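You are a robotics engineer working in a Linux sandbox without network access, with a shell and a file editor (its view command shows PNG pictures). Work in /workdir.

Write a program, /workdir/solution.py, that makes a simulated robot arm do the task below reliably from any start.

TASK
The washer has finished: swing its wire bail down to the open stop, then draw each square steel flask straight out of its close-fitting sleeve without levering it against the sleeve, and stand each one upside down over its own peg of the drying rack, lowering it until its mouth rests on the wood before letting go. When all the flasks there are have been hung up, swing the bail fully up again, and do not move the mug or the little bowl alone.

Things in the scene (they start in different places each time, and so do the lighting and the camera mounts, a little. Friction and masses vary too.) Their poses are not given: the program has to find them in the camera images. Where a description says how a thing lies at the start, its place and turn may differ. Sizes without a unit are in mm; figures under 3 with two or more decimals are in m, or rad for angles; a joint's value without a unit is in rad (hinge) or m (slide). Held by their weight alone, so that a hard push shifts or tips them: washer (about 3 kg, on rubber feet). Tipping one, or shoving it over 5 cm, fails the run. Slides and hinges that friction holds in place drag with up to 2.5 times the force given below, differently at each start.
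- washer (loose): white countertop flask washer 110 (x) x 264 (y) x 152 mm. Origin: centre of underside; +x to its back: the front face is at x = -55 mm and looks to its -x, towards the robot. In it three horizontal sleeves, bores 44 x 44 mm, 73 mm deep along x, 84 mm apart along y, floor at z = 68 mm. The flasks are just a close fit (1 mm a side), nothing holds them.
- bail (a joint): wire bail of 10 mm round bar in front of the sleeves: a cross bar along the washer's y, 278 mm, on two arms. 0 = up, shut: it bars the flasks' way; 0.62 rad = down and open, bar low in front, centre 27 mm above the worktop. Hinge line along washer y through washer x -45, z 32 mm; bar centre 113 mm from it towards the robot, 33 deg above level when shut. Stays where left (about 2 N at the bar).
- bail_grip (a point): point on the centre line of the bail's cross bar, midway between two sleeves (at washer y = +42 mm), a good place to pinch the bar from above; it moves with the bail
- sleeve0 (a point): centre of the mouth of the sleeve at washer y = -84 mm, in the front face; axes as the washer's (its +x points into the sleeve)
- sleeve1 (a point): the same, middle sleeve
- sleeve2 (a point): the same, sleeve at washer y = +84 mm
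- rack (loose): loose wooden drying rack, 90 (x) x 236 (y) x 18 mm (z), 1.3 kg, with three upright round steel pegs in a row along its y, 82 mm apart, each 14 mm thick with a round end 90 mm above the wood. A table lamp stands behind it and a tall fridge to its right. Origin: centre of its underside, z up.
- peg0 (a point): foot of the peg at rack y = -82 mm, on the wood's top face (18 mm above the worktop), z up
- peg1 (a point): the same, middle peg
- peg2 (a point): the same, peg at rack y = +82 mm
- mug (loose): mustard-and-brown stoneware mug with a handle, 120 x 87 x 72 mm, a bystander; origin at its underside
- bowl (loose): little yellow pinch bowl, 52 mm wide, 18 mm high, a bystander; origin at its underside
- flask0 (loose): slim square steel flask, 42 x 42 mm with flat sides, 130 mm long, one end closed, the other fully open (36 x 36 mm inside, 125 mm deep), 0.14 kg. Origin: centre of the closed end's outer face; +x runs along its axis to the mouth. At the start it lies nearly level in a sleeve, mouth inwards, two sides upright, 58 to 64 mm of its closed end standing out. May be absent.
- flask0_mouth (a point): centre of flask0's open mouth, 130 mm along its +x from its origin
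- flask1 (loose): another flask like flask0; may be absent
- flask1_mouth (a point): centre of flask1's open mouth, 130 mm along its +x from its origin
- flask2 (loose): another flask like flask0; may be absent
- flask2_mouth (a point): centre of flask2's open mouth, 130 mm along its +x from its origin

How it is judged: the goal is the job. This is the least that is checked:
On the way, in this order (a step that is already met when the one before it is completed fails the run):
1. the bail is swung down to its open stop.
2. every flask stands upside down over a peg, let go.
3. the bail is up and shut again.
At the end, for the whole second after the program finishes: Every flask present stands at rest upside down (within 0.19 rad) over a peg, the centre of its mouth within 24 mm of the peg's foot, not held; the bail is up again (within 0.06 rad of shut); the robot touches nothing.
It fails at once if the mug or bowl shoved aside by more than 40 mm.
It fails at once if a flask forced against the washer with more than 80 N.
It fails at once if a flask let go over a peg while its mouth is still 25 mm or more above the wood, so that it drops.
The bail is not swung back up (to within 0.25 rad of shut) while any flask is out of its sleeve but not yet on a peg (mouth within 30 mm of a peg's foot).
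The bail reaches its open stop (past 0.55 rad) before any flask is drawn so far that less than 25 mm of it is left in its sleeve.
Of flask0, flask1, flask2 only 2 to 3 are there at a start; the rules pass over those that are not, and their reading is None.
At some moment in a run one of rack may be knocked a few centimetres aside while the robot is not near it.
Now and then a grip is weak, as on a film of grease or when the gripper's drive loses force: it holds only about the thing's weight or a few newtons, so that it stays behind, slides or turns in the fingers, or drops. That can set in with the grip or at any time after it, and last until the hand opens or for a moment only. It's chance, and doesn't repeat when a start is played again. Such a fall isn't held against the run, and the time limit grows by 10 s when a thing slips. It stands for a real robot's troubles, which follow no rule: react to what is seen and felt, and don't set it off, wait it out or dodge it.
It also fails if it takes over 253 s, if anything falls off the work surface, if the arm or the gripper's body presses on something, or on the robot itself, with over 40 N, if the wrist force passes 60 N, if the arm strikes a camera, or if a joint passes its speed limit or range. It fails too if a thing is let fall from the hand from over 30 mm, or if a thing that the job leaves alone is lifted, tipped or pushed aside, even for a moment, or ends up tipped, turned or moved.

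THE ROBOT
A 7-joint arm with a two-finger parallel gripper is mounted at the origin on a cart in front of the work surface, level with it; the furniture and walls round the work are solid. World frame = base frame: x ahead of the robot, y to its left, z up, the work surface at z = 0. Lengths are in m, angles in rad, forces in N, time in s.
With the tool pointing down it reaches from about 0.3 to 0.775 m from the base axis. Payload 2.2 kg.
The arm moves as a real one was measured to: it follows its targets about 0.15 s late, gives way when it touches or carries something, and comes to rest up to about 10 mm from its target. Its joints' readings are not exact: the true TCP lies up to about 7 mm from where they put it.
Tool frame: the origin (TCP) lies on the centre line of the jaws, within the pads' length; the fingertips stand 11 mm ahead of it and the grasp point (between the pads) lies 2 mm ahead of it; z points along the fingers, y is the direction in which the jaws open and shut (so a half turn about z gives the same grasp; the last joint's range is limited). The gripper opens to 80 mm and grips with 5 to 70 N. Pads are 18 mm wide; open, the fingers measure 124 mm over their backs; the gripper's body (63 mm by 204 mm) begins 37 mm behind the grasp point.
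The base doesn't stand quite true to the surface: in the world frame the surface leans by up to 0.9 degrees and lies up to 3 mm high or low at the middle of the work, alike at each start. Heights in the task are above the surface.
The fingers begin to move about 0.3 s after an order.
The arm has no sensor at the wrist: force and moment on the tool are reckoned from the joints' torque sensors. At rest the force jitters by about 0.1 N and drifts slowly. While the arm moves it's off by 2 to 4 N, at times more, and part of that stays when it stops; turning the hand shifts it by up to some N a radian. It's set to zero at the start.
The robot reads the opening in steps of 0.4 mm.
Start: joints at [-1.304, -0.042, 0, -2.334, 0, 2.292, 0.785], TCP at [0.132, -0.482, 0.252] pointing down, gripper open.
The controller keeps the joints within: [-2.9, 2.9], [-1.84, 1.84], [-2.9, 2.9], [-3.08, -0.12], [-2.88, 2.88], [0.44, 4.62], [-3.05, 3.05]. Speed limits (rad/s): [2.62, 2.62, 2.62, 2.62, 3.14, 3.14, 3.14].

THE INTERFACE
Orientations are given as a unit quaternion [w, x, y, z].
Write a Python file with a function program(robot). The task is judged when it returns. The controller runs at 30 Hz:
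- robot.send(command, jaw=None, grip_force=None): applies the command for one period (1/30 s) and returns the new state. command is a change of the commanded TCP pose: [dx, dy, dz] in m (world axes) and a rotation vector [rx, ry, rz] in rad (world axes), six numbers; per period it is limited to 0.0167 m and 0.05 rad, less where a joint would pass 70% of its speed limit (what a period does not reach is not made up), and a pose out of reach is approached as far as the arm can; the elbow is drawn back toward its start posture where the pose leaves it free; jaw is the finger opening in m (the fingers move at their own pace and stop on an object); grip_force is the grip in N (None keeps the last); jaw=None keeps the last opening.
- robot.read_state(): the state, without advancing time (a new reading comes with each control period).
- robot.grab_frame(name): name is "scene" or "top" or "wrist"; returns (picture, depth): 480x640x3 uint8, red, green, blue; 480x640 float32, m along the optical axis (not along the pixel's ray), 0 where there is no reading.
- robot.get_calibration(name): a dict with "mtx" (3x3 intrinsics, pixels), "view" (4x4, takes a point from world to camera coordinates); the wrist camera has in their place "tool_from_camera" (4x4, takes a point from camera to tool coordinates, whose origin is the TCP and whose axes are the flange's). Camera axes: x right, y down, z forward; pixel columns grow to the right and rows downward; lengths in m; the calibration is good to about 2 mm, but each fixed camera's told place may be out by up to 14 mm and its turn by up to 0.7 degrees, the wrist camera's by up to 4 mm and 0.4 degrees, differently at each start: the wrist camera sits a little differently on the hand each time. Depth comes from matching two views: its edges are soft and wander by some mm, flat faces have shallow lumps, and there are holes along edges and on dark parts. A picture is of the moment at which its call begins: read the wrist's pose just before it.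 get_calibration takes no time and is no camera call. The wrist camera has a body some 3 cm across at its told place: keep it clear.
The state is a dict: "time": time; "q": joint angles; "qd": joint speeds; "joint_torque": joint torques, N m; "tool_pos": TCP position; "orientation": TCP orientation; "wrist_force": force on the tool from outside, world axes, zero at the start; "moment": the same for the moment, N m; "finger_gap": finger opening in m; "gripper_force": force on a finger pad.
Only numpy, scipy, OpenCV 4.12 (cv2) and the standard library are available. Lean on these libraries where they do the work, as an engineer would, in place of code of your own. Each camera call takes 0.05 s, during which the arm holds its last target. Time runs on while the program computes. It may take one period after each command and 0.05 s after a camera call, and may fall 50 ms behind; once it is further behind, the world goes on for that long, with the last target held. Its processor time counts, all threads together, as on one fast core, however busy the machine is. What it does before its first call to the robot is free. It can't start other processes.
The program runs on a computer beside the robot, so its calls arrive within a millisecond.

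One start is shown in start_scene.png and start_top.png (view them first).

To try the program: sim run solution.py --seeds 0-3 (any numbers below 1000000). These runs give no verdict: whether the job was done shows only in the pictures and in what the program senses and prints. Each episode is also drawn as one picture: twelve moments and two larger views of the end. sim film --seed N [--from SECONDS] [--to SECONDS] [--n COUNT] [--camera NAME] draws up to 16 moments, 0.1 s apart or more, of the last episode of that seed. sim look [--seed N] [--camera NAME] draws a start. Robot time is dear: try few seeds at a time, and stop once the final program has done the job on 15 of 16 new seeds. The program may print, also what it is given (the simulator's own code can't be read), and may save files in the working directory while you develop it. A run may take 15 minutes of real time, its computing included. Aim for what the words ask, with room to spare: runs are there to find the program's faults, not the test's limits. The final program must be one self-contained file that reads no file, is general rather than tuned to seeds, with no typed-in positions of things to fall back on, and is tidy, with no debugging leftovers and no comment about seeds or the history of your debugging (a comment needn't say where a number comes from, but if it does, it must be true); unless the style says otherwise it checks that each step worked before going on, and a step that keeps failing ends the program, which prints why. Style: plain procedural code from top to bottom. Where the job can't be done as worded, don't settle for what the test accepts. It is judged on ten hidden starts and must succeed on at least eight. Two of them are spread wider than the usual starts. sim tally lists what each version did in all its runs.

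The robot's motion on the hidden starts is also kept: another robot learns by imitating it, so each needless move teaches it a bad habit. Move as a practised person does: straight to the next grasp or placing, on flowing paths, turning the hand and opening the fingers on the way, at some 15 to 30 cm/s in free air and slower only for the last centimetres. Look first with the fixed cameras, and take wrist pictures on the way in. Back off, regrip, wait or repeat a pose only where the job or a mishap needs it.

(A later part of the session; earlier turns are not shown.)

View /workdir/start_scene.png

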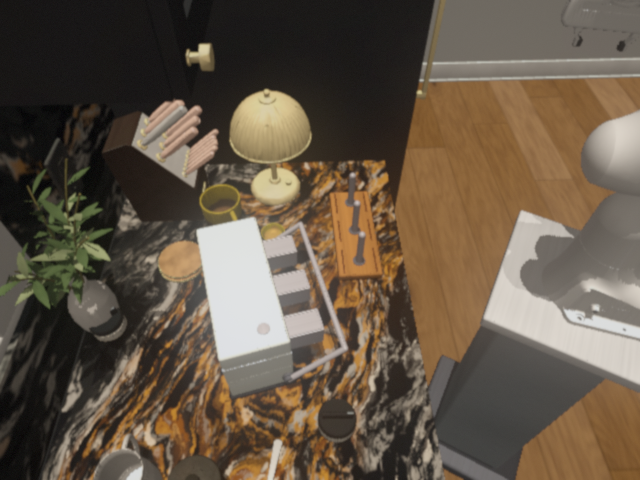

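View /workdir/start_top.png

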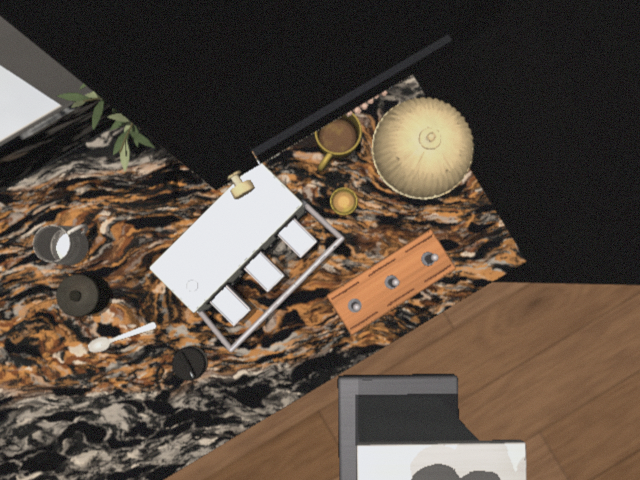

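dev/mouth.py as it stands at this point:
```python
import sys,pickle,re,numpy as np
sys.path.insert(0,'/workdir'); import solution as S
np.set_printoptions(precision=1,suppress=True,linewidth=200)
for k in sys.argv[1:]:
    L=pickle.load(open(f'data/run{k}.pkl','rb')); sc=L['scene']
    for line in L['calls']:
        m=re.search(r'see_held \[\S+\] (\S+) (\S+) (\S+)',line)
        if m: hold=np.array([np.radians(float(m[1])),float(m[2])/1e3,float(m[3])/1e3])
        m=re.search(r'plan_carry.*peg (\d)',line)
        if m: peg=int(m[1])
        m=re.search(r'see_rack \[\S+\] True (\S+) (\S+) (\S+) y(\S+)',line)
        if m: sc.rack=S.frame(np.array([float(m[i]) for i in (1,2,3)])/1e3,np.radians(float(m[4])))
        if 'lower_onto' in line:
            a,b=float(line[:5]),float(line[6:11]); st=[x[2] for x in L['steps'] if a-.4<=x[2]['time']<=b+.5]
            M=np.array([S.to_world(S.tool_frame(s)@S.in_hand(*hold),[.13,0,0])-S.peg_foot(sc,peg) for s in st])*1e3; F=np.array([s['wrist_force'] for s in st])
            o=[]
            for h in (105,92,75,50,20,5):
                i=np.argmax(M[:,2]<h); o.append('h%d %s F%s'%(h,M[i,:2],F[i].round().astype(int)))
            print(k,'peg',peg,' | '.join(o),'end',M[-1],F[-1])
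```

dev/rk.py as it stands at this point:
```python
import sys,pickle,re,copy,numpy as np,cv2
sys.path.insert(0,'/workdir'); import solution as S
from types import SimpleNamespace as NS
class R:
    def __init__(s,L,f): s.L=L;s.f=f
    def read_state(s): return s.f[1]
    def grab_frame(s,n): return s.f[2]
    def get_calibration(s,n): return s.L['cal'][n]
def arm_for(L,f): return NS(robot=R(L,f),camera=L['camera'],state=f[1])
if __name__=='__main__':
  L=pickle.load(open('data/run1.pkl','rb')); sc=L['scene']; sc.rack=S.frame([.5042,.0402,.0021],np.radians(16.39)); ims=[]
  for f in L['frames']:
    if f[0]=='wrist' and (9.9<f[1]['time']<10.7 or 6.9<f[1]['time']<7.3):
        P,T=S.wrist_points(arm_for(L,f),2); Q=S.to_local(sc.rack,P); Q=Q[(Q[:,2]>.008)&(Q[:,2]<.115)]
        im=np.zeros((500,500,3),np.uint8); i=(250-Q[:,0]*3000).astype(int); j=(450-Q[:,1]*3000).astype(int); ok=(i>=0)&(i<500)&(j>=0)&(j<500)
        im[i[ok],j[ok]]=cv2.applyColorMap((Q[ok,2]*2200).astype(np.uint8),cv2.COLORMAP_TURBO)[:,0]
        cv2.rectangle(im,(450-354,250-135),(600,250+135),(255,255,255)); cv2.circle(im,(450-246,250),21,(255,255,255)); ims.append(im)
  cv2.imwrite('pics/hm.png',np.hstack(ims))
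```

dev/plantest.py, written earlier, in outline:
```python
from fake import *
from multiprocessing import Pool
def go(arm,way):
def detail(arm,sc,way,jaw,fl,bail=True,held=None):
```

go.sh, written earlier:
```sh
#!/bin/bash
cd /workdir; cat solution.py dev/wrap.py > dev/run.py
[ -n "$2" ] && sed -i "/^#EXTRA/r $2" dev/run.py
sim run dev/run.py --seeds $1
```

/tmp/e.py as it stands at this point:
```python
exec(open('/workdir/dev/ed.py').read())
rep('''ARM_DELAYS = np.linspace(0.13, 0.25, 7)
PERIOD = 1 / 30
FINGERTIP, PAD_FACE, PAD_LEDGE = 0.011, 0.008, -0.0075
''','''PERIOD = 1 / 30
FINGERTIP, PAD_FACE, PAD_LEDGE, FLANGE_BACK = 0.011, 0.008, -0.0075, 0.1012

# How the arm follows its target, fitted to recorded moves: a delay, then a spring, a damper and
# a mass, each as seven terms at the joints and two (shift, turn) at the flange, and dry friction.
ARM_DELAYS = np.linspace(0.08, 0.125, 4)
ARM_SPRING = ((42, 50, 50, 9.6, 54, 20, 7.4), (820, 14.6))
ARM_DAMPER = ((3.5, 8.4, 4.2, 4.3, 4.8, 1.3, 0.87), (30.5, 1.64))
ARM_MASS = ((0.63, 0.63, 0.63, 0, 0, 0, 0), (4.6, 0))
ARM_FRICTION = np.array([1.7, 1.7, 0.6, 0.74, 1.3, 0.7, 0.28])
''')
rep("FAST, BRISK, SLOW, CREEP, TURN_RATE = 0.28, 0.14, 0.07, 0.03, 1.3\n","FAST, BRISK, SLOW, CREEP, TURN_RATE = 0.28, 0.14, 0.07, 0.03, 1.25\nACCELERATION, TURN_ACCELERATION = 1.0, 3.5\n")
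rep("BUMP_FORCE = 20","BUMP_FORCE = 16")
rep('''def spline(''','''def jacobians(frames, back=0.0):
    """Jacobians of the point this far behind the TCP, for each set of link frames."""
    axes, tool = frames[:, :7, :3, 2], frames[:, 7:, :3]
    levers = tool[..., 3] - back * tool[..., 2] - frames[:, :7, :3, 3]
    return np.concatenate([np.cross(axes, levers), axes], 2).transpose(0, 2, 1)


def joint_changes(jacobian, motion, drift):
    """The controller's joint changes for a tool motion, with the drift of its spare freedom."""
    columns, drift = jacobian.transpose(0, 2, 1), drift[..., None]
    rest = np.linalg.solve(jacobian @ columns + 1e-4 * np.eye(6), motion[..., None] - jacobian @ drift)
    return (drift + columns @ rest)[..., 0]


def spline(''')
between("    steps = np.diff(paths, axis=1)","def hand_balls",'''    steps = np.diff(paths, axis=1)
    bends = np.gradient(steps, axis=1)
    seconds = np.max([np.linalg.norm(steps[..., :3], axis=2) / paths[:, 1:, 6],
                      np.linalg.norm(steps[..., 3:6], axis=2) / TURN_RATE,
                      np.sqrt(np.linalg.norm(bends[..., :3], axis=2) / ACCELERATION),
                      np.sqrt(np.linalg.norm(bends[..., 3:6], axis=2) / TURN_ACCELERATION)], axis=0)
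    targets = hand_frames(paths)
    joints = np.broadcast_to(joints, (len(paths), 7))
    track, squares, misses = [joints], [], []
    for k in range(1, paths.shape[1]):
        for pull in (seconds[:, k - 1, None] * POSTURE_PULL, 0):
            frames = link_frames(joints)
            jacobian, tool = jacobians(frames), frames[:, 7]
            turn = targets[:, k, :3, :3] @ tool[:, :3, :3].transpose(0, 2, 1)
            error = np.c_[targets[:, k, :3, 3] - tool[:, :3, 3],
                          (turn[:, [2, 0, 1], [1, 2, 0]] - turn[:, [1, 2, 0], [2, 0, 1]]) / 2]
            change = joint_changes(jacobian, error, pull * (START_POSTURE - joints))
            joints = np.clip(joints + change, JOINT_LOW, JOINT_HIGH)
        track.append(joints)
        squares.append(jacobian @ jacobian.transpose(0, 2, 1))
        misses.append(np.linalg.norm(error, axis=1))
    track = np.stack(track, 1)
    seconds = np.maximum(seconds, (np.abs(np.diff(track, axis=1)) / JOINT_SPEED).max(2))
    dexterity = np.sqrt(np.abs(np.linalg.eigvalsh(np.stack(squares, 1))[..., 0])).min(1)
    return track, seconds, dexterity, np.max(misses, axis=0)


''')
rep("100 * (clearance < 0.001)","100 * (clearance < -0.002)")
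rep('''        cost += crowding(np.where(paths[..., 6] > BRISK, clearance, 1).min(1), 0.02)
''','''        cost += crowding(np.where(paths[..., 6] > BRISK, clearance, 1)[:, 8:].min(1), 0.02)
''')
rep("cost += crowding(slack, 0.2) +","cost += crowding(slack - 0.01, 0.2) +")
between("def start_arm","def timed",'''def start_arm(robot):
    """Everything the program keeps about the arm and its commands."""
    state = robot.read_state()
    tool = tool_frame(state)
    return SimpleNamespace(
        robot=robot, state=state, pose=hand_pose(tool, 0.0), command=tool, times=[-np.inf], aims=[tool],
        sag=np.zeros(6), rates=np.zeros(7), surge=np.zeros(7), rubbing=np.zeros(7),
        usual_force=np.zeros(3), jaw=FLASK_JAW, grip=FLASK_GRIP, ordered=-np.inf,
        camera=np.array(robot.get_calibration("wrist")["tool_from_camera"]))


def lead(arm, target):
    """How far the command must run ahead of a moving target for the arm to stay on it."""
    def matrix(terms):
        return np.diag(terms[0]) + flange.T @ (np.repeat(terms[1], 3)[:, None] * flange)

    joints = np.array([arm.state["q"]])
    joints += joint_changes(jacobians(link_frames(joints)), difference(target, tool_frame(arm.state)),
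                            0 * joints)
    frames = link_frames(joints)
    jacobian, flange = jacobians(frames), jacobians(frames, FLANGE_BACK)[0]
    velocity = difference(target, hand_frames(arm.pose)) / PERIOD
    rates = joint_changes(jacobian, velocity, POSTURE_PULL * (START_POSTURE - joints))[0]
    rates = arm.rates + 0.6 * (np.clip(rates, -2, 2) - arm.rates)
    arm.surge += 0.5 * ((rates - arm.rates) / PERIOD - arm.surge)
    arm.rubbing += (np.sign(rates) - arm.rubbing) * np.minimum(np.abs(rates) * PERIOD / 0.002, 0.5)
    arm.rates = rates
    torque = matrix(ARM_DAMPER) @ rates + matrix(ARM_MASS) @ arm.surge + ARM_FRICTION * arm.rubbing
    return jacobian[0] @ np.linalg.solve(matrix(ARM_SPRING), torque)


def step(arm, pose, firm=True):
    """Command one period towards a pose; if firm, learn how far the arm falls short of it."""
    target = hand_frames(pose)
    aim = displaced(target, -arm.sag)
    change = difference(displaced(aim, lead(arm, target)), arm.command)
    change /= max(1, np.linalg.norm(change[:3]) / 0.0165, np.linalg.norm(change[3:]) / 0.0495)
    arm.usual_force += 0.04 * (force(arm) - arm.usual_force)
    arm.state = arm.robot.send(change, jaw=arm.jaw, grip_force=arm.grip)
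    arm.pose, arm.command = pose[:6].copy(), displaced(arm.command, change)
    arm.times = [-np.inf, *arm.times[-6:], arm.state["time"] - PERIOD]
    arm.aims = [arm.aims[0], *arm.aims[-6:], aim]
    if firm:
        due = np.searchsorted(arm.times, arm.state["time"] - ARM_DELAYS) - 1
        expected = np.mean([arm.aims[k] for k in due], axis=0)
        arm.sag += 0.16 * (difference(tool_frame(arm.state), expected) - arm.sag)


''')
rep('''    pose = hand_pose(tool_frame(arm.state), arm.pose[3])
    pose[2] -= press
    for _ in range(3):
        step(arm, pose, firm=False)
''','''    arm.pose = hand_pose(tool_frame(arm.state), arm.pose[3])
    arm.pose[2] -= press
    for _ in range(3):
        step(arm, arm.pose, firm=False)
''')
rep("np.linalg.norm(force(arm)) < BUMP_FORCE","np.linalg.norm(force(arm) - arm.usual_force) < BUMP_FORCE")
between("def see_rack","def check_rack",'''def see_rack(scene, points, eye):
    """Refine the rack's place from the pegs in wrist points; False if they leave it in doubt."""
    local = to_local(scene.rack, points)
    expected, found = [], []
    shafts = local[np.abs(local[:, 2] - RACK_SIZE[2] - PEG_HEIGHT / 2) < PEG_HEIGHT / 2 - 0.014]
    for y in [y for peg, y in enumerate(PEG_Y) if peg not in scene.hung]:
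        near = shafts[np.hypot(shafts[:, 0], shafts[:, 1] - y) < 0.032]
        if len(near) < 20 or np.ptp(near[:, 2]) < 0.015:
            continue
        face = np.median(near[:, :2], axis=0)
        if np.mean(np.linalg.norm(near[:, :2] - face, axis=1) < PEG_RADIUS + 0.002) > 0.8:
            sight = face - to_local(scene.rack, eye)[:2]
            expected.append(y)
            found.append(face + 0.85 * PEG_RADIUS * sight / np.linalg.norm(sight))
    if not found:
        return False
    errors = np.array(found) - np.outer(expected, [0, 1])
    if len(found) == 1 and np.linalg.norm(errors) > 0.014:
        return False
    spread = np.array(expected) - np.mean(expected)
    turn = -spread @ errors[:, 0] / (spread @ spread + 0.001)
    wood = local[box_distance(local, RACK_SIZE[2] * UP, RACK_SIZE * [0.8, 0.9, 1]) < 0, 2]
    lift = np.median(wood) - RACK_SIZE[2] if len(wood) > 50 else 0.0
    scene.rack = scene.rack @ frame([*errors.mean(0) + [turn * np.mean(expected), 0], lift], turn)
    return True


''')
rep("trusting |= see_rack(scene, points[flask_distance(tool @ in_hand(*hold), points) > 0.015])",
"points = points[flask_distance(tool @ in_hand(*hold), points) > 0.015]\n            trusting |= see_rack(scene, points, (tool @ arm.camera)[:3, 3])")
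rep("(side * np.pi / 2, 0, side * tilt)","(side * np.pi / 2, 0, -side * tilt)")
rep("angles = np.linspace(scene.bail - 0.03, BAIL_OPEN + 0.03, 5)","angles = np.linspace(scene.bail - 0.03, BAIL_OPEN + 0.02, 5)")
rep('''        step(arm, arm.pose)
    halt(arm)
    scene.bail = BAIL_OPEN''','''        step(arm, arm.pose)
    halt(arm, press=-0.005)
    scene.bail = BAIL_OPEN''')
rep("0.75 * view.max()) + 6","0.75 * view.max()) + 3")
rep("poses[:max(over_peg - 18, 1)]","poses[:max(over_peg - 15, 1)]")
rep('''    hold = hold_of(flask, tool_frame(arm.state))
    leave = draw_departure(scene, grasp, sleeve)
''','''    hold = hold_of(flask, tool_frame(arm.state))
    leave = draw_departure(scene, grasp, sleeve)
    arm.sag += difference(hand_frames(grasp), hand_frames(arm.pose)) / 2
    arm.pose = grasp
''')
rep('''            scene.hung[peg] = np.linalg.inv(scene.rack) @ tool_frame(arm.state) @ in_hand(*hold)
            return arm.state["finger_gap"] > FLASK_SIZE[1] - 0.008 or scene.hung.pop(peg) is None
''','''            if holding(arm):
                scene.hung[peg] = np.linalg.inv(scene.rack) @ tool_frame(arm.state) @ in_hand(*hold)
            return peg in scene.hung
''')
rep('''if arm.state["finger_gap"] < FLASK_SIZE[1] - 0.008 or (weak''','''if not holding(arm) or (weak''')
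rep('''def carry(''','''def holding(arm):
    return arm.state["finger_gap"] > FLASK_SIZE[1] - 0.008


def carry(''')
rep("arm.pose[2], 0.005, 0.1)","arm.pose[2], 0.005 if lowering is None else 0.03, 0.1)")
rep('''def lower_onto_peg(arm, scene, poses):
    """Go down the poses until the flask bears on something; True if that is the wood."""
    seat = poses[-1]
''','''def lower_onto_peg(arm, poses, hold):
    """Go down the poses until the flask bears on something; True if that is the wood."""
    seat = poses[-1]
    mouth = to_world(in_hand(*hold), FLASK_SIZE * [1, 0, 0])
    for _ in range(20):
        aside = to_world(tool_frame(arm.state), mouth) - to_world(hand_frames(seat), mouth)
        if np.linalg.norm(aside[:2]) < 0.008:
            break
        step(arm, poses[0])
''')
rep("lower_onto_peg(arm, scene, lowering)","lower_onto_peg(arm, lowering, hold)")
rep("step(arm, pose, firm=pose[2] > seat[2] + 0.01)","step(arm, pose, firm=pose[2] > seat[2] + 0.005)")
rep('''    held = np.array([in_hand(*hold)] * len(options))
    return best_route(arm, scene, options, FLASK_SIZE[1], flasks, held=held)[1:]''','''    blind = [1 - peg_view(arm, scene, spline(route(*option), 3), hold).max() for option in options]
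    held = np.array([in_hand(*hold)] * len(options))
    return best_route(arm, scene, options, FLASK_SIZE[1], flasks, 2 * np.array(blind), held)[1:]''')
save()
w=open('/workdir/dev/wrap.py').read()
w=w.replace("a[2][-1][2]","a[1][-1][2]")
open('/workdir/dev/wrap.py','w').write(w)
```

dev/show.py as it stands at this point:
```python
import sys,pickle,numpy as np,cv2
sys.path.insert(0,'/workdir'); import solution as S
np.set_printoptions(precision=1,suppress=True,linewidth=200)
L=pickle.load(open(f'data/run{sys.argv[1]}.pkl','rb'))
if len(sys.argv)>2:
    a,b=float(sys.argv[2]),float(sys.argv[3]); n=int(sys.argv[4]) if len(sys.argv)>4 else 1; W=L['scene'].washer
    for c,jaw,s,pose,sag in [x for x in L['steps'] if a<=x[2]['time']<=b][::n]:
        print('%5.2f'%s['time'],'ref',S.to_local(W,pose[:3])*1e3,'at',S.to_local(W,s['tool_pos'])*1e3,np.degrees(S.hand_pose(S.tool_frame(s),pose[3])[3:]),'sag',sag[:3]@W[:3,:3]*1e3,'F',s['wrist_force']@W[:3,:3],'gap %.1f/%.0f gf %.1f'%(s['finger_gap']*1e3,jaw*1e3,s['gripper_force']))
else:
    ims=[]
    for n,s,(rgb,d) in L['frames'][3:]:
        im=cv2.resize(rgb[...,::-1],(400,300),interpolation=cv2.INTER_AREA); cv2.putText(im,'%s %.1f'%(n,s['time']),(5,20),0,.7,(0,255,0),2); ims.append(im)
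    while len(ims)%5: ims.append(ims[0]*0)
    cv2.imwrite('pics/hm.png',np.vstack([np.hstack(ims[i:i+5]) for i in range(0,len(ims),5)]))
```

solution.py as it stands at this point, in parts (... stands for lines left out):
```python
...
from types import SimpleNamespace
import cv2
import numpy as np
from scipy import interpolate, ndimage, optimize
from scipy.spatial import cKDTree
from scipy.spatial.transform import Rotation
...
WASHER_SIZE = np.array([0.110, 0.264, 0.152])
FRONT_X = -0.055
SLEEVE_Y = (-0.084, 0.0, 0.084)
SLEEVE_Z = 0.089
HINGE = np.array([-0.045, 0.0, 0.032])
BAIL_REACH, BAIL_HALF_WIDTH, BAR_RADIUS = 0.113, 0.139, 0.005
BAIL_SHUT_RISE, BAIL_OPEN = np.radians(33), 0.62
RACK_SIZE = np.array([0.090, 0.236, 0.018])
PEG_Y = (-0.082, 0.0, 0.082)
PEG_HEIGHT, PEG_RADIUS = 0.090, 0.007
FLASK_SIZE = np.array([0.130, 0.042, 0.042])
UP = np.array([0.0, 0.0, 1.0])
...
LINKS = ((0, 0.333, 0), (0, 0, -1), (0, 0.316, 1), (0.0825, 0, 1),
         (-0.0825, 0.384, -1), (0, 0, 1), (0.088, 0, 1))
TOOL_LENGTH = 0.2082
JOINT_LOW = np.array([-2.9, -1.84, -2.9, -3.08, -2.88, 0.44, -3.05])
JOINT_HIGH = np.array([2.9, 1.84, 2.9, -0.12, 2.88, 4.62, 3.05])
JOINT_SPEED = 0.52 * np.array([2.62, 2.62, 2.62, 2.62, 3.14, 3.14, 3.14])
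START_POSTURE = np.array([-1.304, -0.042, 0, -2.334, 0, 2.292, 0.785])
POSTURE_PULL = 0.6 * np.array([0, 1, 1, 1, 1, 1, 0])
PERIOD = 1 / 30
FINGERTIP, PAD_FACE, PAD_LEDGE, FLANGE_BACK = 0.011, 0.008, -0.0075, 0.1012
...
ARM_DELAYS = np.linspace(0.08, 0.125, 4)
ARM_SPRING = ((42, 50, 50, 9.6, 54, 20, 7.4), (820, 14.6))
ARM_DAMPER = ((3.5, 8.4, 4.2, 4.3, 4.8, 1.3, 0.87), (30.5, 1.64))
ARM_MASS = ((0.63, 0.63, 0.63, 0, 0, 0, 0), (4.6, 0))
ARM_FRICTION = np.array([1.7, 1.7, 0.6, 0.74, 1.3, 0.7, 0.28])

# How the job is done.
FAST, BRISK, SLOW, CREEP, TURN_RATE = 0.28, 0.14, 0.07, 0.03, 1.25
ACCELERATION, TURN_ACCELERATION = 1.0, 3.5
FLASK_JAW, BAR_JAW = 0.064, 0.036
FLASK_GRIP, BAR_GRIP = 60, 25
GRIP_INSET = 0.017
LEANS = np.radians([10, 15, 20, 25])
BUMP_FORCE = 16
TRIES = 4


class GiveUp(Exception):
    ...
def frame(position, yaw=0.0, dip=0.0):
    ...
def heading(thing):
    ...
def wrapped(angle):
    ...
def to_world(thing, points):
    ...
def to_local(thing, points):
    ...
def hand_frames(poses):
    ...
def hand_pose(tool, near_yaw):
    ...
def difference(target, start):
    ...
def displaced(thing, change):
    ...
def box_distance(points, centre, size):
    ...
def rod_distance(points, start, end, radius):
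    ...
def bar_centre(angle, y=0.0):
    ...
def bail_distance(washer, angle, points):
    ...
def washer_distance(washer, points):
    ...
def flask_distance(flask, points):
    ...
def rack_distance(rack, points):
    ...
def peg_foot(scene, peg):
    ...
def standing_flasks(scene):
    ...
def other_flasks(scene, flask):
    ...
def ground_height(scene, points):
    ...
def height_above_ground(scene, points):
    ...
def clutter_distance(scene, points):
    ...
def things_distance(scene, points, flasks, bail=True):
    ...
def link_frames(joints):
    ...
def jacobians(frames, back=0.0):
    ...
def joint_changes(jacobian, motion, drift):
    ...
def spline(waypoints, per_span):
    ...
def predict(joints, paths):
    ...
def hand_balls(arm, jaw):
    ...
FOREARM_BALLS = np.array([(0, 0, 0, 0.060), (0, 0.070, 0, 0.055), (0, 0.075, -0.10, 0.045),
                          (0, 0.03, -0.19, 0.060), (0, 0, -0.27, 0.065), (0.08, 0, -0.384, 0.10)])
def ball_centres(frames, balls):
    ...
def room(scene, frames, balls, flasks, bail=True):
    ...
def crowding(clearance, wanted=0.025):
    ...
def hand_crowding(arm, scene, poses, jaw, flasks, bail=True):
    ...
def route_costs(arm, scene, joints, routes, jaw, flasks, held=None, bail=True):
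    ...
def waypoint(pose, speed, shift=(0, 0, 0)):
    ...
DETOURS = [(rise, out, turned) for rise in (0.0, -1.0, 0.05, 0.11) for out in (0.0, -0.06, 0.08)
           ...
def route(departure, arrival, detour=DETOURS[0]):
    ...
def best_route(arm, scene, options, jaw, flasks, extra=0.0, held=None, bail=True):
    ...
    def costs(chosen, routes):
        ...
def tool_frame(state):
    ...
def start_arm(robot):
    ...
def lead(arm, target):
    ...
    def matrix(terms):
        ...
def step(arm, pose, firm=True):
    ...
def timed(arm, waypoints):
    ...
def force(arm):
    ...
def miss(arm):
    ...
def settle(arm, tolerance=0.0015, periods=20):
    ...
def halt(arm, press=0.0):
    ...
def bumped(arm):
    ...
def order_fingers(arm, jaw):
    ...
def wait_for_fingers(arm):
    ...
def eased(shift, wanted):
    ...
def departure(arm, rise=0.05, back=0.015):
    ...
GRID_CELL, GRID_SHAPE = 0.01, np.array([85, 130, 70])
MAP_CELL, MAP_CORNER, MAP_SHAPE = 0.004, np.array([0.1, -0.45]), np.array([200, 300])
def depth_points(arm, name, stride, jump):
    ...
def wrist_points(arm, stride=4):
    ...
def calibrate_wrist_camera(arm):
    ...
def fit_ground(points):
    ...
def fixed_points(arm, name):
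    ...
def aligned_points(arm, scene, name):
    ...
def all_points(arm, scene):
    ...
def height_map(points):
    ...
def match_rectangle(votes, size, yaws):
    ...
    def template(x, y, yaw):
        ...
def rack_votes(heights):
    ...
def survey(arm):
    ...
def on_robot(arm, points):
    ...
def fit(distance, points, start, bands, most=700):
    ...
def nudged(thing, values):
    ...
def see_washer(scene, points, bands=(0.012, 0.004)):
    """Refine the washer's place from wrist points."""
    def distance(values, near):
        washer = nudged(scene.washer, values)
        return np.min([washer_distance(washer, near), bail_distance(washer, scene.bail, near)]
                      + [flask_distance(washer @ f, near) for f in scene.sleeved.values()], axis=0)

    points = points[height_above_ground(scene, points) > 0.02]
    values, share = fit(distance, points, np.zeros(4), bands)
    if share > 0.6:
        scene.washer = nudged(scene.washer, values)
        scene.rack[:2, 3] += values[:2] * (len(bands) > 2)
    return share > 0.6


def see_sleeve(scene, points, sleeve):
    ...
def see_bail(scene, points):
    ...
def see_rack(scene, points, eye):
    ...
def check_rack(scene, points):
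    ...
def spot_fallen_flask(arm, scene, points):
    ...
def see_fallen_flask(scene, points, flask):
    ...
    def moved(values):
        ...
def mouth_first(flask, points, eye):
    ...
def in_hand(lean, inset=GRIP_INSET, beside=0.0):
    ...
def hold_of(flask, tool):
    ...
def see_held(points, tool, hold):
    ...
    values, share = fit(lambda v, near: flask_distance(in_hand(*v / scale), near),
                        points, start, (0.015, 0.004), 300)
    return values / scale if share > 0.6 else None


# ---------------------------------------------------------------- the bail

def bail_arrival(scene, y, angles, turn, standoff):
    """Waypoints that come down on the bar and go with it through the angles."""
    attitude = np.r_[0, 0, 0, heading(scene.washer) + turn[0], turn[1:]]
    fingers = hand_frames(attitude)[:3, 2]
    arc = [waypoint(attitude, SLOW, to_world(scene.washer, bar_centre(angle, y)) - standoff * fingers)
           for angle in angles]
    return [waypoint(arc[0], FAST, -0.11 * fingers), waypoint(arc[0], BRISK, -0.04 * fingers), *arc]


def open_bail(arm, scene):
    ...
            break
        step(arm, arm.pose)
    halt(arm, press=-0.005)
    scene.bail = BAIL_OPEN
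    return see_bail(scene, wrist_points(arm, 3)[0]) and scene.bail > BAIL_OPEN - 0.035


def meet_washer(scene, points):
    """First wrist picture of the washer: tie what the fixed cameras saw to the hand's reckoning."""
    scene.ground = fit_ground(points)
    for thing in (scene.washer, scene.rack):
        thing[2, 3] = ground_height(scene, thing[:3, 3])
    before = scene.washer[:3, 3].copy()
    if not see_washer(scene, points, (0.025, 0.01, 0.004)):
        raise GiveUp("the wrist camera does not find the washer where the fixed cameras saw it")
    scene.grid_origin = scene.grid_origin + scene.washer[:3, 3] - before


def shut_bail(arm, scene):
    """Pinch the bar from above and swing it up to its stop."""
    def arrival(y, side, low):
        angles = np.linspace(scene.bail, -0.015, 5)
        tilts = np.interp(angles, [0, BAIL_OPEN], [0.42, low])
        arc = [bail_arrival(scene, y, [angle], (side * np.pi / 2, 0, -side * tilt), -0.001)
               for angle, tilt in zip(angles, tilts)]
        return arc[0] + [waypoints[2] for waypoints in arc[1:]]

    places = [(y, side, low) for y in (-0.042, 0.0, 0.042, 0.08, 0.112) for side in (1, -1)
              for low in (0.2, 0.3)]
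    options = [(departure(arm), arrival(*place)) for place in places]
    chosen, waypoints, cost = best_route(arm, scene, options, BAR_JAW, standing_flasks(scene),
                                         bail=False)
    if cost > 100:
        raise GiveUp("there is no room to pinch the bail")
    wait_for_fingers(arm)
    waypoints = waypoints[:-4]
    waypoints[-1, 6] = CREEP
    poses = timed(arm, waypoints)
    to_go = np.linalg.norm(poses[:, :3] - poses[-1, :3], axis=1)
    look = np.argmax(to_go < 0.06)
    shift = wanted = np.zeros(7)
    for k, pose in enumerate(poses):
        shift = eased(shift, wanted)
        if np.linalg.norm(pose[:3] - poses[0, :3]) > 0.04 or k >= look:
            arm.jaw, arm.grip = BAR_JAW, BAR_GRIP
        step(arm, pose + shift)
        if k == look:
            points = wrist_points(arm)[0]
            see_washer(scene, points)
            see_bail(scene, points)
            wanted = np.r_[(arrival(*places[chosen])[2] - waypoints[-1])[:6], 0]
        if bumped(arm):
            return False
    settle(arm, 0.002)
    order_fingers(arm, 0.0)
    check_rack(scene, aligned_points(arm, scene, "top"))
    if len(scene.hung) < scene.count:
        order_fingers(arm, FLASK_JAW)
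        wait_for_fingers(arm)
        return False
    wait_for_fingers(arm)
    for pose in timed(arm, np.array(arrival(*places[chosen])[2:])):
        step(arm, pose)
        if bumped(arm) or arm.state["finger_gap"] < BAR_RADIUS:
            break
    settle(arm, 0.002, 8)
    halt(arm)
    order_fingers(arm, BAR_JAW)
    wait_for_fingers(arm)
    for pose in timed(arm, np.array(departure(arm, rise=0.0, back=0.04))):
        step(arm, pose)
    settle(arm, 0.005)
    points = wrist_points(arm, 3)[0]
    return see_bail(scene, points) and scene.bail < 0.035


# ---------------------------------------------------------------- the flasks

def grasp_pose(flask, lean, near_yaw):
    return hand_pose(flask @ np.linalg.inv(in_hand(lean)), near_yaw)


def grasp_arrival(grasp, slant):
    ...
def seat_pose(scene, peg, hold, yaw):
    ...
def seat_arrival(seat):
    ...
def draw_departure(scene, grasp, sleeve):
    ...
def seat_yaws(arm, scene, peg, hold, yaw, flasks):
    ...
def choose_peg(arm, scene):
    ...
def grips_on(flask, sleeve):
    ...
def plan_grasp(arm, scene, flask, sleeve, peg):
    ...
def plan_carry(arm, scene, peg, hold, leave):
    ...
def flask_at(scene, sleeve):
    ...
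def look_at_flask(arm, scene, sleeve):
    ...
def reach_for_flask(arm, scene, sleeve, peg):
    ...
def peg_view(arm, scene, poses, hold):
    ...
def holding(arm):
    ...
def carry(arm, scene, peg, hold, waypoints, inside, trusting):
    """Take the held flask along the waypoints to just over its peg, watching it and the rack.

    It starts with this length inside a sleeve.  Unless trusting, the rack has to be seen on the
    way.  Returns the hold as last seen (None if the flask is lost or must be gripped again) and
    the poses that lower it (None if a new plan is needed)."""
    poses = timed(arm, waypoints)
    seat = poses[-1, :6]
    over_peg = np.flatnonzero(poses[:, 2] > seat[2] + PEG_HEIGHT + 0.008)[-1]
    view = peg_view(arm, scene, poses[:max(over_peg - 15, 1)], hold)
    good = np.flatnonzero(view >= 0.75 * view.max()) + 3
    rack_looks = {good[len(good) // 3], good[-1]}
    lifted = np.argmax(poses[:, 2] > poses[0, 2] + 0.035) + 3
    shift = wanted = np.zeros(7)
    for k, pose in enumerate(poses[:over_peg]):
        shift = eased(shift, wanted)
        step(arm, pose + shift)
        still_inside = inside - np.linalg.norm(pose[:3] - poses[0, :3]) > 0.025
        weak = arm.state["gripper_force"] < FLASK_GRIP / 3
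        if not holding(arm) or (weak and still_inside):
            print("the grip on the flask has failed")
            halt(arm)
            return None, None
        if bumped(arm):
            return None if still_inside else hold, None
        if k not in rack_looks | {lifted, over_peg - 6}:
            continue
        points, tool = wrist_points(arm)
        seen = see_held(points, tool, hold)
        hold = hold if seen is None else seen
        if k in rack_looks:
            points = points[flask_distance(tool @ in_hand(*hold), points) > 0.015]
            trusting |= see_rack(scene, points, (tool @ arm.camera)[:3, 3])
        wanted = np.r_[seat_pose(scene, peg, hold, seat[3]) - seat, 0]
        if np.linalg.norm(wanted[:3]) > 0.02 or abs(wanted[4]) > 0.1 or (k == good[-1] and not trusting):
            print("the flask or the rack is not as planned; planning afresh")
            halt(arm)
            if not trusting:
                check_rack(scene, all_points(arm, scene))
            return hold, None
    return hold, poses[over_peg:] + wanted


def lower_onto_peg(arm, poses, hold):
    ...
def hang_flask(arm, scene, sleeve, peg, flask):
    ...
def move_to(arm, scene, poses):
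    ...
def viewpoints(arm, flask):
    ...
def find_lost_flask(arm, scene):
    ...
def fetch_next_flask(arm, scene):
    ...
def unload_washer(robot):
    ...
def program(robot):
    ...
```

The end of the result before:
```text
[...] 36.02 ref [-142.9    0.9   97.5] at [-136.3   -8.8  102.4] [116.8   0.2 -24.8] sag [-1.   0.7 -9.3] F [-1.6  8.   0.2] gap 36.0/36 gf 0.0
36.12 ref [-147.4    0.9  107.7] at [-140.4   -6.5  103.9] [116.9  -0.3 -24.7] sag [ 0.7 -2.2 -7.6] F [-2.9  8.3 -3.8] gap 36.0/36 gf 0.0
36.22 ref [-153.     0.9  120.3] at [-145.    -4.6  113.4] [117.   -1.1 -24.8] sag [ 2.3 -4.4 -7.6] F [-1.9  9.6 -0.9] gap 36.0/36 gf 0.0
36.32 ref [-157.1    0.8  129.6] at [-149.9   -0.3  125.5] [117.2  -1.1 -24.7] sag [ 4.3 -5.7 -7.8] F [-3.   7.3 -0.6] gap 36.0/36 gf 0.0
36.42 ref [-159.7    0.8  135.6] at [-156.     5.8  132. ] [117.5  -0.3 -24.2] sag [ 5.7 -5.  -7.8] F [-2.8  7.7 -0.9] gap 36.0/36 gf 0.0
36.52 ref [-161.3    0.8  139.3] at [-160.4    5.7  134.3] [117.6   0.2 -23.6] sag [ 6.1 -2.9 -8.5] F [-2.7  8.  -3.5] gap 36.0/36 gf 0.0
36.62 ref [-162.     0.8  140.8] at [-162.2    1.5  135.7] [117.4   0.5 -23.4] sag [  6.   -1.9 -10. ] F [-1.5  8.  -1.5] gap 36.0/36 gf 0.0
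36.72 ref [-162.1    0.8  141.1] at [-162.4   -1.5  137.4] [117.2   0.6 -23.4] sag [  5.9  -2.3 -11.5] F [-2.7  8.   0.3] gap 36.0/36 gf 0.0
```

```bash
cd /workdir; cat > /tmp/e.py <<'E'
exec(open('/workdir/dev/ed.py').read())
between("def bail_arrival","def meet_washer",'''def bar_waypoint(scene, y, angle, turn, standoff, speed):
    """The hand, turned from the washer's heading, with the bar this far ahead of its TCP."""
    attitude = np.r_[0, 0, 0, heading(scene.washer) + turn[0], turn[1:]]
    bar = to_world(scene.washer, bar_centre(angle, y))
    return waypoint(attitude, speed, bar - standoff * hand_frames(attitude)[:3, 2])


def pressing_arrival(scene, y, pitch):
    """Waypoints that bring the fingertips down on the bar and go with it to just past its stop."""
    touch, turn = FINGERTIP + BAR_RADIUS, (0, pitch, 0)
    start = min(scene.bail, BAIL_OPEN - 0.2) - 0.03
    stages = [(start, touch + 0.10, FAST), (start, touch + 0.04, BRISK), (start, touch, SLOW),
              ((start + BAIL_OPEN - 0.1) / 2, touch, SLOW + 0.03), (BAIL_OPEN - 0.1, touch, SLOW - 0.02),
              (BAIL_OPEN + 0.03, touch, CREEP / 2)]
    return [bar_waypoint(scene, y, angle, turn, standoff, speed) for angle, standoff, speed in stages]


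def open_bail(arm, scene):
    """Press the bar down to its stop with the fingertips; True if it is then seen there."""
    places = [(y, pitch) for y in (-0.042, 0.0, 0.042, 0.084, 0.115) for pitch in (0.1, 0.2)]
    options = [(departure(arm), pressing_arrival(scene, *place)) for place in places]
    if not scene.ground.any():
        options = [([waypoint(arm.pose, FAST)], arrival) for _, arrival in options]
    chosen, waypoints, cost = best_route(arm, scene, options, FLASK_JAW, standing_flasks(scene),
                                         bail=False)
    if cost > 100:
        raise GiveUp("there is no room to press the bail down")
    poses = timed(arm, waypoints)
    to_go = np.linalg.norm(poses[:, :3] - poses[-1, :3], axis=1)
    stroke = np.linalg.norm(waypoints[-4, :3] - waypoints[-1, :3])
    looks = {np.flatnonzero(to_go > stroke + distance)[-1] for distance in (0.065, 0.025)}
    shift = wanted = np.zeros(7)
    pushes = []
    for k, pose in enumerate(poses):
        shift = eased(shift, wanted)
        step(arm, pose + shift)
        if k in looks:
            points = wrist_points(arm)[0]
            if scene.ground.any():
                see_washer(scene, points)
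            else:
                meet_washer(scene, points)
            wanted = pressing_arrival(scene, *places[chosen])[-1] - waypoints[-1]
        pushes.append(force(arm)[2])
        if bumped(arm) or (to_go[k] < 0.007 and pushes[-1] > np.median(pushes[-20:]) + 4):
            break
    halt(arm, press=-0.005)
    return see_bail(scene, wrist_points(arm, 3)[0]) and scene.bail > BAIL_OPEN - 0.03


''')
between("def shut_bail","# ---------------------------------------------------------------- the flasks",'''def pinching_arrival(scene, y, side, tilt):
    """Waypoints that bring the fingers astride the bar (three) and swing it shut (four more).

    The hand leans away from the washer so that its body clears it."""
    stages = [(scene.bail, 0.11, FAST), (scene.bail, 0.04, BRISK), (scene.bail, 0.0, SLOW)]
    stages += [(share * scene.bail - 0.01, 0.0, speed)
               for share, speed in ((0.75, SLOW + 0.03), (0.45, SLOW + 0.03), (0.15, SLOW), (0, CREEP))]
    return [bar_waypoint(scene, y, angle, (side * np.pi / 2, 0, -side * np.interp(angle, [0, BAIL_OPEN], [0.42, tilt])),
                         standoff, speed) for angle, standoff, speed in stages]


def shut_bail(arm, scene):
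    """Pinch the bar from above and swing it up to its stop; True if it is then seen there."""
    places = [(y, side, tilt) for y in (-0.042, 0.0, 0.042, 0.08, 0.112) for side in (1, -1)
              for tilt in (0.2, 0.3)]
    options = [(departure(arm), pinching_arrival(scene, *place)) for place in places]
    chosen, waypoints, cost = best_route(arm, scene, options, BAR_JAW, standing_flasks(scene),
                                         bail=False)
    if cost > 100:
        raise GiveUp("there is no room to pinch the bail")
    wait_for_fingers(arm)
    poses = timed(arm, waypoints[:-4])
    look = np.flatnonzero(np.linalg.norm(poses[:, :3] - poses[-1, :3], axis=1) > 0.055)[-1]
    shift = wanted = np.zeros(7)
    for k, pose in enumerate(poses):
        shift = eased(shift, wanted)
        if np.linalg.norm(pose[:3] - poses[0, :3]) > 0.05 or k == look:
            arm.jaw, arm.grip = BAR_JAW, BAR_GRIP
        step(arm, pose + shift)
        if k == look:
            points = wrist_points(arm)[0]
            see_bail(scene, points)
            see_washer(scene, points)
            wanted = pinching_arrival(scene, *places[chosen])[2] - waypoints[-5]
        if bumped(arm):
            return False
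    order_fingers(arm, 0.0)
    check_rack(scene, aligned_points(arm, scene, "top"))
    wait_for_fingers(arm)

    swing = np.array(pinching_arrival(scene, *places[chosen])[2:])
    along = np.r_[swing[-1, :3] - swing[0, :3], 0, 0, 0]
    unloaded = arm.sag.copy()
    if len(scene.hung) == scene.count:
        for pose in np.r_[timed(arm, swing), [swing[-1]] * 4]:
            step(arm, pose)
            arm.sag = unloaded + along * (along @ (arm.sag - unloaded)) / (along @ along)
            if bumped(arm) or arm.state["finger_gap"] < BAR_RADIUS:
                break
    arm.sag, arm.jaw, arm.ordered = unloaded, BAR_JAW, arm.state["time"]
    halt(arm)
    wait_for_fingers(arm)
    for pose in timed(arm, np.array(departure(arm, rise=0.0, back=0.04))):
        step(arm, pose)
    return see_bail(scene, wrist_points(arm, 3)[0]) and scene.bail < 0.035


''')
rep("FLASK_GRIP, BAR_GRIP = 60, 25","FLASK_GRIP, BAR_GRIP = 60, 18")
rep('''    if share > 0.6:
        scene.washer = nudged(scene.washer, values)
        scene.rack[:2, 3] += values[:2] * (len(bands) > 2)
    return share > 0.6
''','''    if share < 0.6 or abs(values[2]) > 0.006:
        return False
    scene.washer = nudged(scene.washer, values)
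    return True
''')
rep('''    scene.grid_origin = scene.grid_origin + scene.washer[:3, 3] - before
''','''    scene.grid_origin += scene.washer[:3, 3] - before
    scene.rack[:3, 3] += scene.washer[:3, 3] - before
''')
rep("poses[0, 2] + 0.035) + 3","poses[0, 2] + 0.035)")
save()
E
python3 /tmp/e.py;  time dev/go.sh 0,4,7,10 2>&1 | grep -v drawn;  python3 dev/mouth.py 9 10 11 12
```

```text
seed 0: stopped at 44.01 s: the program stopped with an error, or used up its computing time (44.01 s, 1.24 s of it while the program computed)
  peaks (forces smoothed over 0.04 s; joint_speed as a share of its limit): {'wrist_N': 9.93, 'joint_speed': 0.62}
  printed:
    Traceback (most recent call last):
      File "/workdir/dev/run.py", line 1451, in program
        _pk.dump(_LOG, _os.fdopen(fd, 'wb')); open('/workdir/data/run%d.txt' % k, 'w').write('\n'.join(_LOG['calls']) + '\n'); print('log', k)
        ~~~~~~~~^^^^^^^^^^^^^^^^^^^^^^^^^^^^
    OSError: [Errno 27] File too large
    the rack is 13 mm from where it was
    the grip on the flask has failed
    the flask or the rack is not as planned; planning afresh
    3 flasks hung up and the bail shut
seed 4: ran (46.51 s, 1.29 s of it while the program computed)
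  peaks (forces smoothed over 0.04 s; joint_speed as a share of its limit): {'wrist_N': 11.19, 'joint_speed': 0.62}
  printed:
    Gave up: there is no room to pinch the bail.
    log 10
seed 7: stopped at 44.86 s: the program stopped with an error, or used up its computing time (44.86 s, 1.44 s of it while the program computed)
  peaks (forces smoothed over 0.04 s; joint_speed as a share of its limit): {'wrist_N': 11.53, 'joint_speed': 0.67}
  printed:
    Traceback (most recent call last):
      File "/workdir/dev/run.py", line 1451, in program
        _pk.dump(_LOG, _os.fdopen(fd, 'wb')); open('/workdir/data/run%d.txt' % k, 'w').write('\n'.join(_LOG['calls']) + '\n'); print('log', k)
        ~~~~~~~~^^^^^^^^^^^^^^^^^^^^^^^^^^^^
    OSError: [Errno 27] File too large
    the flask or the rack is not as planned; planning afresh
    the rack is 38 mm from where it was
    3 flasks hung up and the bail shut
seed 10: stopped at 41.20 s: the program stopped with an error, or used up its computing time (41.2 s, 1.18 s of it while the program computed)
  peaks (forces smoothed over 0.04 s; joint_speed as a share of its limit): {'wrist_N': 8.19, 'joint_speed': 0.56}
  printed:
    Traceback (most recent call last):
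      File "/workdir/dev/run.py", line 1451, in program
        _pk.dump(_LOG, _os.fdopen(fd, 'wb')); open('/workdir/data/run%d.txt' % k, 'w').write('\n'.join(_LOG['calls']) + '\n'); print('log', k)
        ~~~~~~~~^^^^^^^^^^^^^^^^^^^^^^^^^^^^
    OSError: [Errno 27] File too large
    the rack is 12 mm from where it was
    the grip on the flask has failed
    the flask or the rack is not as planned; planning afresh
    2 flasks hung up and the bail shut
4 run

real	4m5.927s
user	0m0.085s
sys	0m0.023s
Traceback (most recent call last):
  File "/workdir/dev/mouth.py", line 5, in <module>
    L=pickle.load(open(f'data/run{k}.pkl','rb')); sc=L['scene']
_pickle.UnpicklingError: pickle data was truncated
```

```bash
cd /workdir; wc -l solution.py; ls -la data/run9* data/run10*; python3 - <<'E'
w=open('dev/wrap.py').read()
w=w.replace("        _pk.dump(_LOG, _os.fdopen(fd, 'wb')); open('/workdir/data/run%d.txt' % k, 'w').write('\\n'.join(_LOG['calls']) + '\\n'); print('log', k)",
"""        open('/workdir/data/run%d.txt' % k, 'w').write('\\n'.join(_LOG['calls']) + '\\n'); print('log', k)
        _LOG['frames'] = [(n, st, (cv2.imencode('.jpg', f[0])[1], cv2.imencode('.png', (np.clip(f[1], 0, 6) * 1e4).astype(np.uint16))[1])) for n, st, f in _LOG['frames']]
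        _LOG['scene'].grid = _LOG['scene'].grid.astype(np.float16)
        _pk.dump(_LOG, _os.fdopen(fd, 'wb'))""")
open('dev/wrap.py','w').write(w)
E
cat > dev/ld.py <<'E'
import pickle,cv2,numpy as np
def load(k):
    L=pickle.load(open(f'/workdir/data/run{k}.pkl','rb'))
    if L['frames'][0][2][0].ndim<3: L['frames']=[(n,st,(cv2.imdecode(f[0],1),cv2.imdecode(f[1],-1).astype(np.float32)/1e4)) for n,st,f in L['frames']]
    L['scene'].grid=L['scene'].grid.astype(float)
    return L
E
sed -i "s/L=pickle.load(open(f'data\/run{sys.argv\[1\]}.pkl','rb'))/from ld import load; L=load(sys.argv[1])/" dev/show.py
cat data/run10.txt | grep -v see_held
cat > dev/t1.py <<'E'
from rk import *
from ld import load
from plantest import detail
L=load(10); sc=L['scene']; arm=S.start_arm(R(L,(0,L['steps'][-1][2]))); arm.pose=L['steps'][-1][3]
print(np.degrees(arm.pose[3:]))
for y in (-0.042, 0.0, 0.042, 0.08, 0.112):
  for side in (1,-1):
    for tilt in (.2,.3):
      way=S.route(S.departure(arm),S.pinching_arrival(sc,y,side,tilt)); p=S.spline(way,8)[None]; tr,sec,dx,miss=S.predict(arm.state['q'],p)
      print(y,side,tilt,S.route_costs(arm,sc,arm.state['q'],way[None],.036,S.standing_flasks(sc),None,False).round(1),detail(arm,sc,way,.036,S.standing_flasks(sc),False),dx.round(2),miss.round(2),np.minimum(tr[0]-S.JOINT_LOW,S.JOINT_HIGH-tr[0]).min(0).round(2))
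E
python3 dev/t1.py
```

View /workdir/pics/film_26_10.png

```text
1394 solution.py
-rwxr-xr-x 1 agent agent 65268404 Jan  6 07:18 data/run10.pkl
-rw-r--r-- 1 agent agent     3478 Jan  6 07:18 data/run10.txt
-rwxr-xr-x 1 agent agent 67108864 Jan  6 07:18 data/run9.pkl
  0.0-  0.0 w  1 start_arm [5ms] 
  0.0-  0.0 w  4 survey [988ms] W 473.8 329.5 0.0 y23.12 R 502.6 38.3 0.0 y7.77 [0, 1, 2]
  3.6-  3.6 w 16 see_washer [56ms] True 483.1 330.6 0.0 y24.28
  4.0-  4.0 w 19 see_washer [32ms] True 483.1 329.7 -0.1 y24.08
  6.0-  6.0 w 26 see_bail [24ms] True 0.620
  0.0-  6.0 w 26 open_bail [1299ms] True
  6.0-  6.0 w 26 hold_of [0ms] 5.9 -42.2 50.5
  6.0-  6.0 w 26 plan_grasp [490ms] lean 10 cost 11.7
  7.4-  7.4 w 32 see_washer [31ms] True 483.1 329.1 -0.1 y23.90
  7.4-  7.4 w 32 see_sleeve [0ms] -111.2 -84.0 87.8 y0.00 dip -2.9
  6.0-  8.0 w 34 reach_for_flask [861ms] miss [-1.  1.  1.  1.  3.  3.]
  8.3-  8.3 w 37 check_rack [75ms] None 511.9 39.4 -0.8 y7.77
  8.3-  8.3 w 37 hold_of [0ms] 10.3 17.7 0.1
  8.3-  8.3 w 38 plan_carry [433ms] peg 0 yaw 128 cost 10.3
 11.6- 11.6 w 53 see_rack [0ms] True 516.3 35.3 1.4 y10.12
 11.8- 11.8 w 55 see_rack [0ms] True 516.1 35.4 2.1 y10.12
  8.6- 12.7 w 58 carry [857ms] miss [  0.  -2.  -5.  -6.  -0. -14.]
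 12.7- 14.3 w 62 lower_onto_peg [215ms] True h -1.7 F [ 4.5  7.5 -0.4]
  8.0- 14.3 w 62 hang_flask [1701ms] True
 14.3- 14.3 w 62 hold_of [0ms] 99.7 6.8 -41.9
 14.3- 14.3 w 63 plan_grasp [447ms] lean 10 cost 13.0
 17.8- 17.8 w 73 see_washer [42ms] True 484.3 329.9 1.2 y24.00
 17.8- 17.8 w 73 see_sleeve [0ms] -112.2 0.0 86.0 y0.00 dip -3.0
 14.3- 18.5 w 75 reach_for_flask [1171ms] miss [ 1. -1. -1. -2. -2. -9.]
 18.8- 18.8 w 79 check_rack [88ms] None 516.1 35.4 2.1 y10.12
 18.8- 18.8 w 79 hold_of [0ms] 10.0 16.9 -0.7
 18.8- 18.8 w 79 plan_carry [356ms] peg 1 yaw 168 cost 8.0
 22.2- 22.2 w 96 see_rack [4ms] True 517.8 37.4 1.5 y9.66
 22.5- 22.5 w 98 see_rack [0ms] True 517.4 36.7 2.0 y10.03
 19.1- 23.8 w102 carry [969ms] miss [ -0.   1.  -5.   0. -13.  -6.]
 23.8- 25.3 w107 lower_onto_peg [216ms] True h -2.5 F [ 0.6  4.7 -1.9]
 18.5- 25.3 w107 hang_flask [1748ms] True
 25.4- 25.4 w107 hold_of [0ms] 99.4 25.6 -40.3
 25.4- 25.4 w107 plan_grasp [427ms] lean 15 cost 16.0
 29.6- 29.6 w119 see_washer [29ms] True 484.0 329.9 1.2 y23.51
 29.6- 29.6 w119 see_sleeve [0ms] -113.0 84.0 85.9 y0.00 dip -2.8
 25.4- 30.2 w120 reach_for_flask [1223ms] miss [  3.   1.  -2.   1.  -7. -10.]
 30.5- 30.5 w123 check_rack [64ms] None 517.4 36.7 2.0 y10.03
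 30.5- 30.5 w123 hold_of [0ms] 15.0 15.8 -2.4
 30.5- 30.5 w124 plan_carry [339ms] peg 2 yaw 176 cost 10.5
 33.9- 33.9 w136 see_rack [4ms] True 518.5 38.0 1.4 y10.03
 34.4- 34.4 w139 see_rack [0ms] True 518.2 37.5 2.1 y10.03
 30.9- 35.6 w143 carry [957ms] miss [  0.   0.  -5.   3. -15. -11.]
 35.6- 37.1 w148 lower_onto_peg [245ms] True h -1.1 F [-1.3  4.   0.7]
 30.2- 37.1 w148 hang_flask [1717ms] True
 40.3- 40.3 w159 see_bail [19ms] True 0.640
 40.3- 40.3 w160 see_washer [36ms] True 485.4 330.2 0.9 y23.74
 41.1- 41.1 w164 check_rack [87ms] None 518.2 37.5 2.1 y10.03
 45.0- 45.0 w178 see_bail [38ms] True 0.040
 37.2- 45.0 w178 shut_bail [1977ms] False
[113.98  -0.68 -23.24]
-0.042 1 0.2 [213.4] [51, 17, 95, 102, 159, 130] [0.01] [0.15] [0.   1.23 0.83 0.21 1.73 1.18 1.62]
-0.042 1 0.3 [213.3] [51, 18, 95, 102, 158, 128] [0.01] [0.15] [0.   1.23 0.83 0.2  1.71 1.18 1.6 ]
-0.042 -1 0.2 [211.6] [51, 17, 92, 102, 213, 151] [0.03] [0.15] [0.   1.1  0.83 0.26 0.98 1.41 1.56]
-0.042 -1 0.3 [211.6] [51, 18, 92, 102, 213, 151] [0.03] [0.15] [0.   1.1  0.83 0.26 0.98 1.41 1.58]
0.0 1 0.2 [212.2] [51, 17, 95, 102, 161, 151] [0.02] [0.15] [0.   1.23 0.83 0.26 1.78 1.21 1.79]
0.0 1 0.3 [212.3] [51, 18, 95, 102, 161, 151] [0.02] [0.15] [0.   1.22 0.83 0.26 1.76 1.2  1.78]
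0.0 -1 0.2 [211.6] [51, 17, 100, 102, 207, 151] [0.03] [0.15] [0.   1.1  0.83 0.26 1.04 1.41 1.41]
0.0 -1 0.3 [211.6] [51, 18, 100, 102, 207, 151] [0.03] [0.15] [0.   1.1  0.83 0.26 1.03 1.41 1.42]
0.042 1 0.2 [210.8] [51, 17, 95, 102, 160, 151] [0.02] [0.15] [0.   1.22 0.83 0.26 1.83 1.24 1.88]
0.042 1 0.3 [210.9] [51, 18, 95, 102, 160, 151] [0.02] [0.15] [0.   1.22 0.83 0.26 1.81 1.24 1.88]
0.042 -1 0.2 [211.6] [51, 17, 100, 102, 202, 151] [0.03] [0.15] [0.   1.1  0.83 0.26 1.13 1.41 1.25]
0.042 -1 0.3 [211.6] [51, 18, 100, 102, 202, 151] [0.03] [0.15] [0.   1.1  0.83 0.26 1.12 1.41 1.26]
0.08 1 0.2 [209.5] [51, 17, 97, 102, 160, 151] [0.03] [0.15] [0.   1.22 0.83 0.26 1.84 1.31 1.94]
0.08 1 0.3 [209.5] [51, 18, 97, 102, 160, 151] [0.03] [0.15] [0.   1.22 0.83 0.26 1.83 1.3  1.94]
0.08 -1 0.2 [211.6] [51, 17, 100, 102, 195, 151] [0.03] [0.15] [0.   1.1  0.83 0.26 1.27 1.41 1.1 ]
0.08 -1 0.3 [211.6] [51, 18, 100, 102, 195, 151] [0.03] [0.15] [0.   1.1  0.83 0.26 1.25 1.41 1.11]
0.112 1 0.2 [209.4] [51, 17, 101, 102, 160, 151] [0.03] [0.15] [0.   1.22 0.83 0.26 1.89 1.38 2.07]
0.112 1 0.3 [209.4] [51, 18, 101, 102, 160, 151] [0.03] [0.15] [0.   1.21 0.83 0.26 1.88 1.37 2.07]
0.112 -1 0.2 [211.6] [51, 17, 100, 102, 197, 151] [0.03] [0.15] [0.   1.1  0.83 0.26 1.44 1.41 0.98]
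0.112 -1 0.3 [211.6] [51, 18, 100, 102, 157, 151] [0.03] [0.15] [0.   1.1  0.83 0.26 1.42 1.41 0.99]
```

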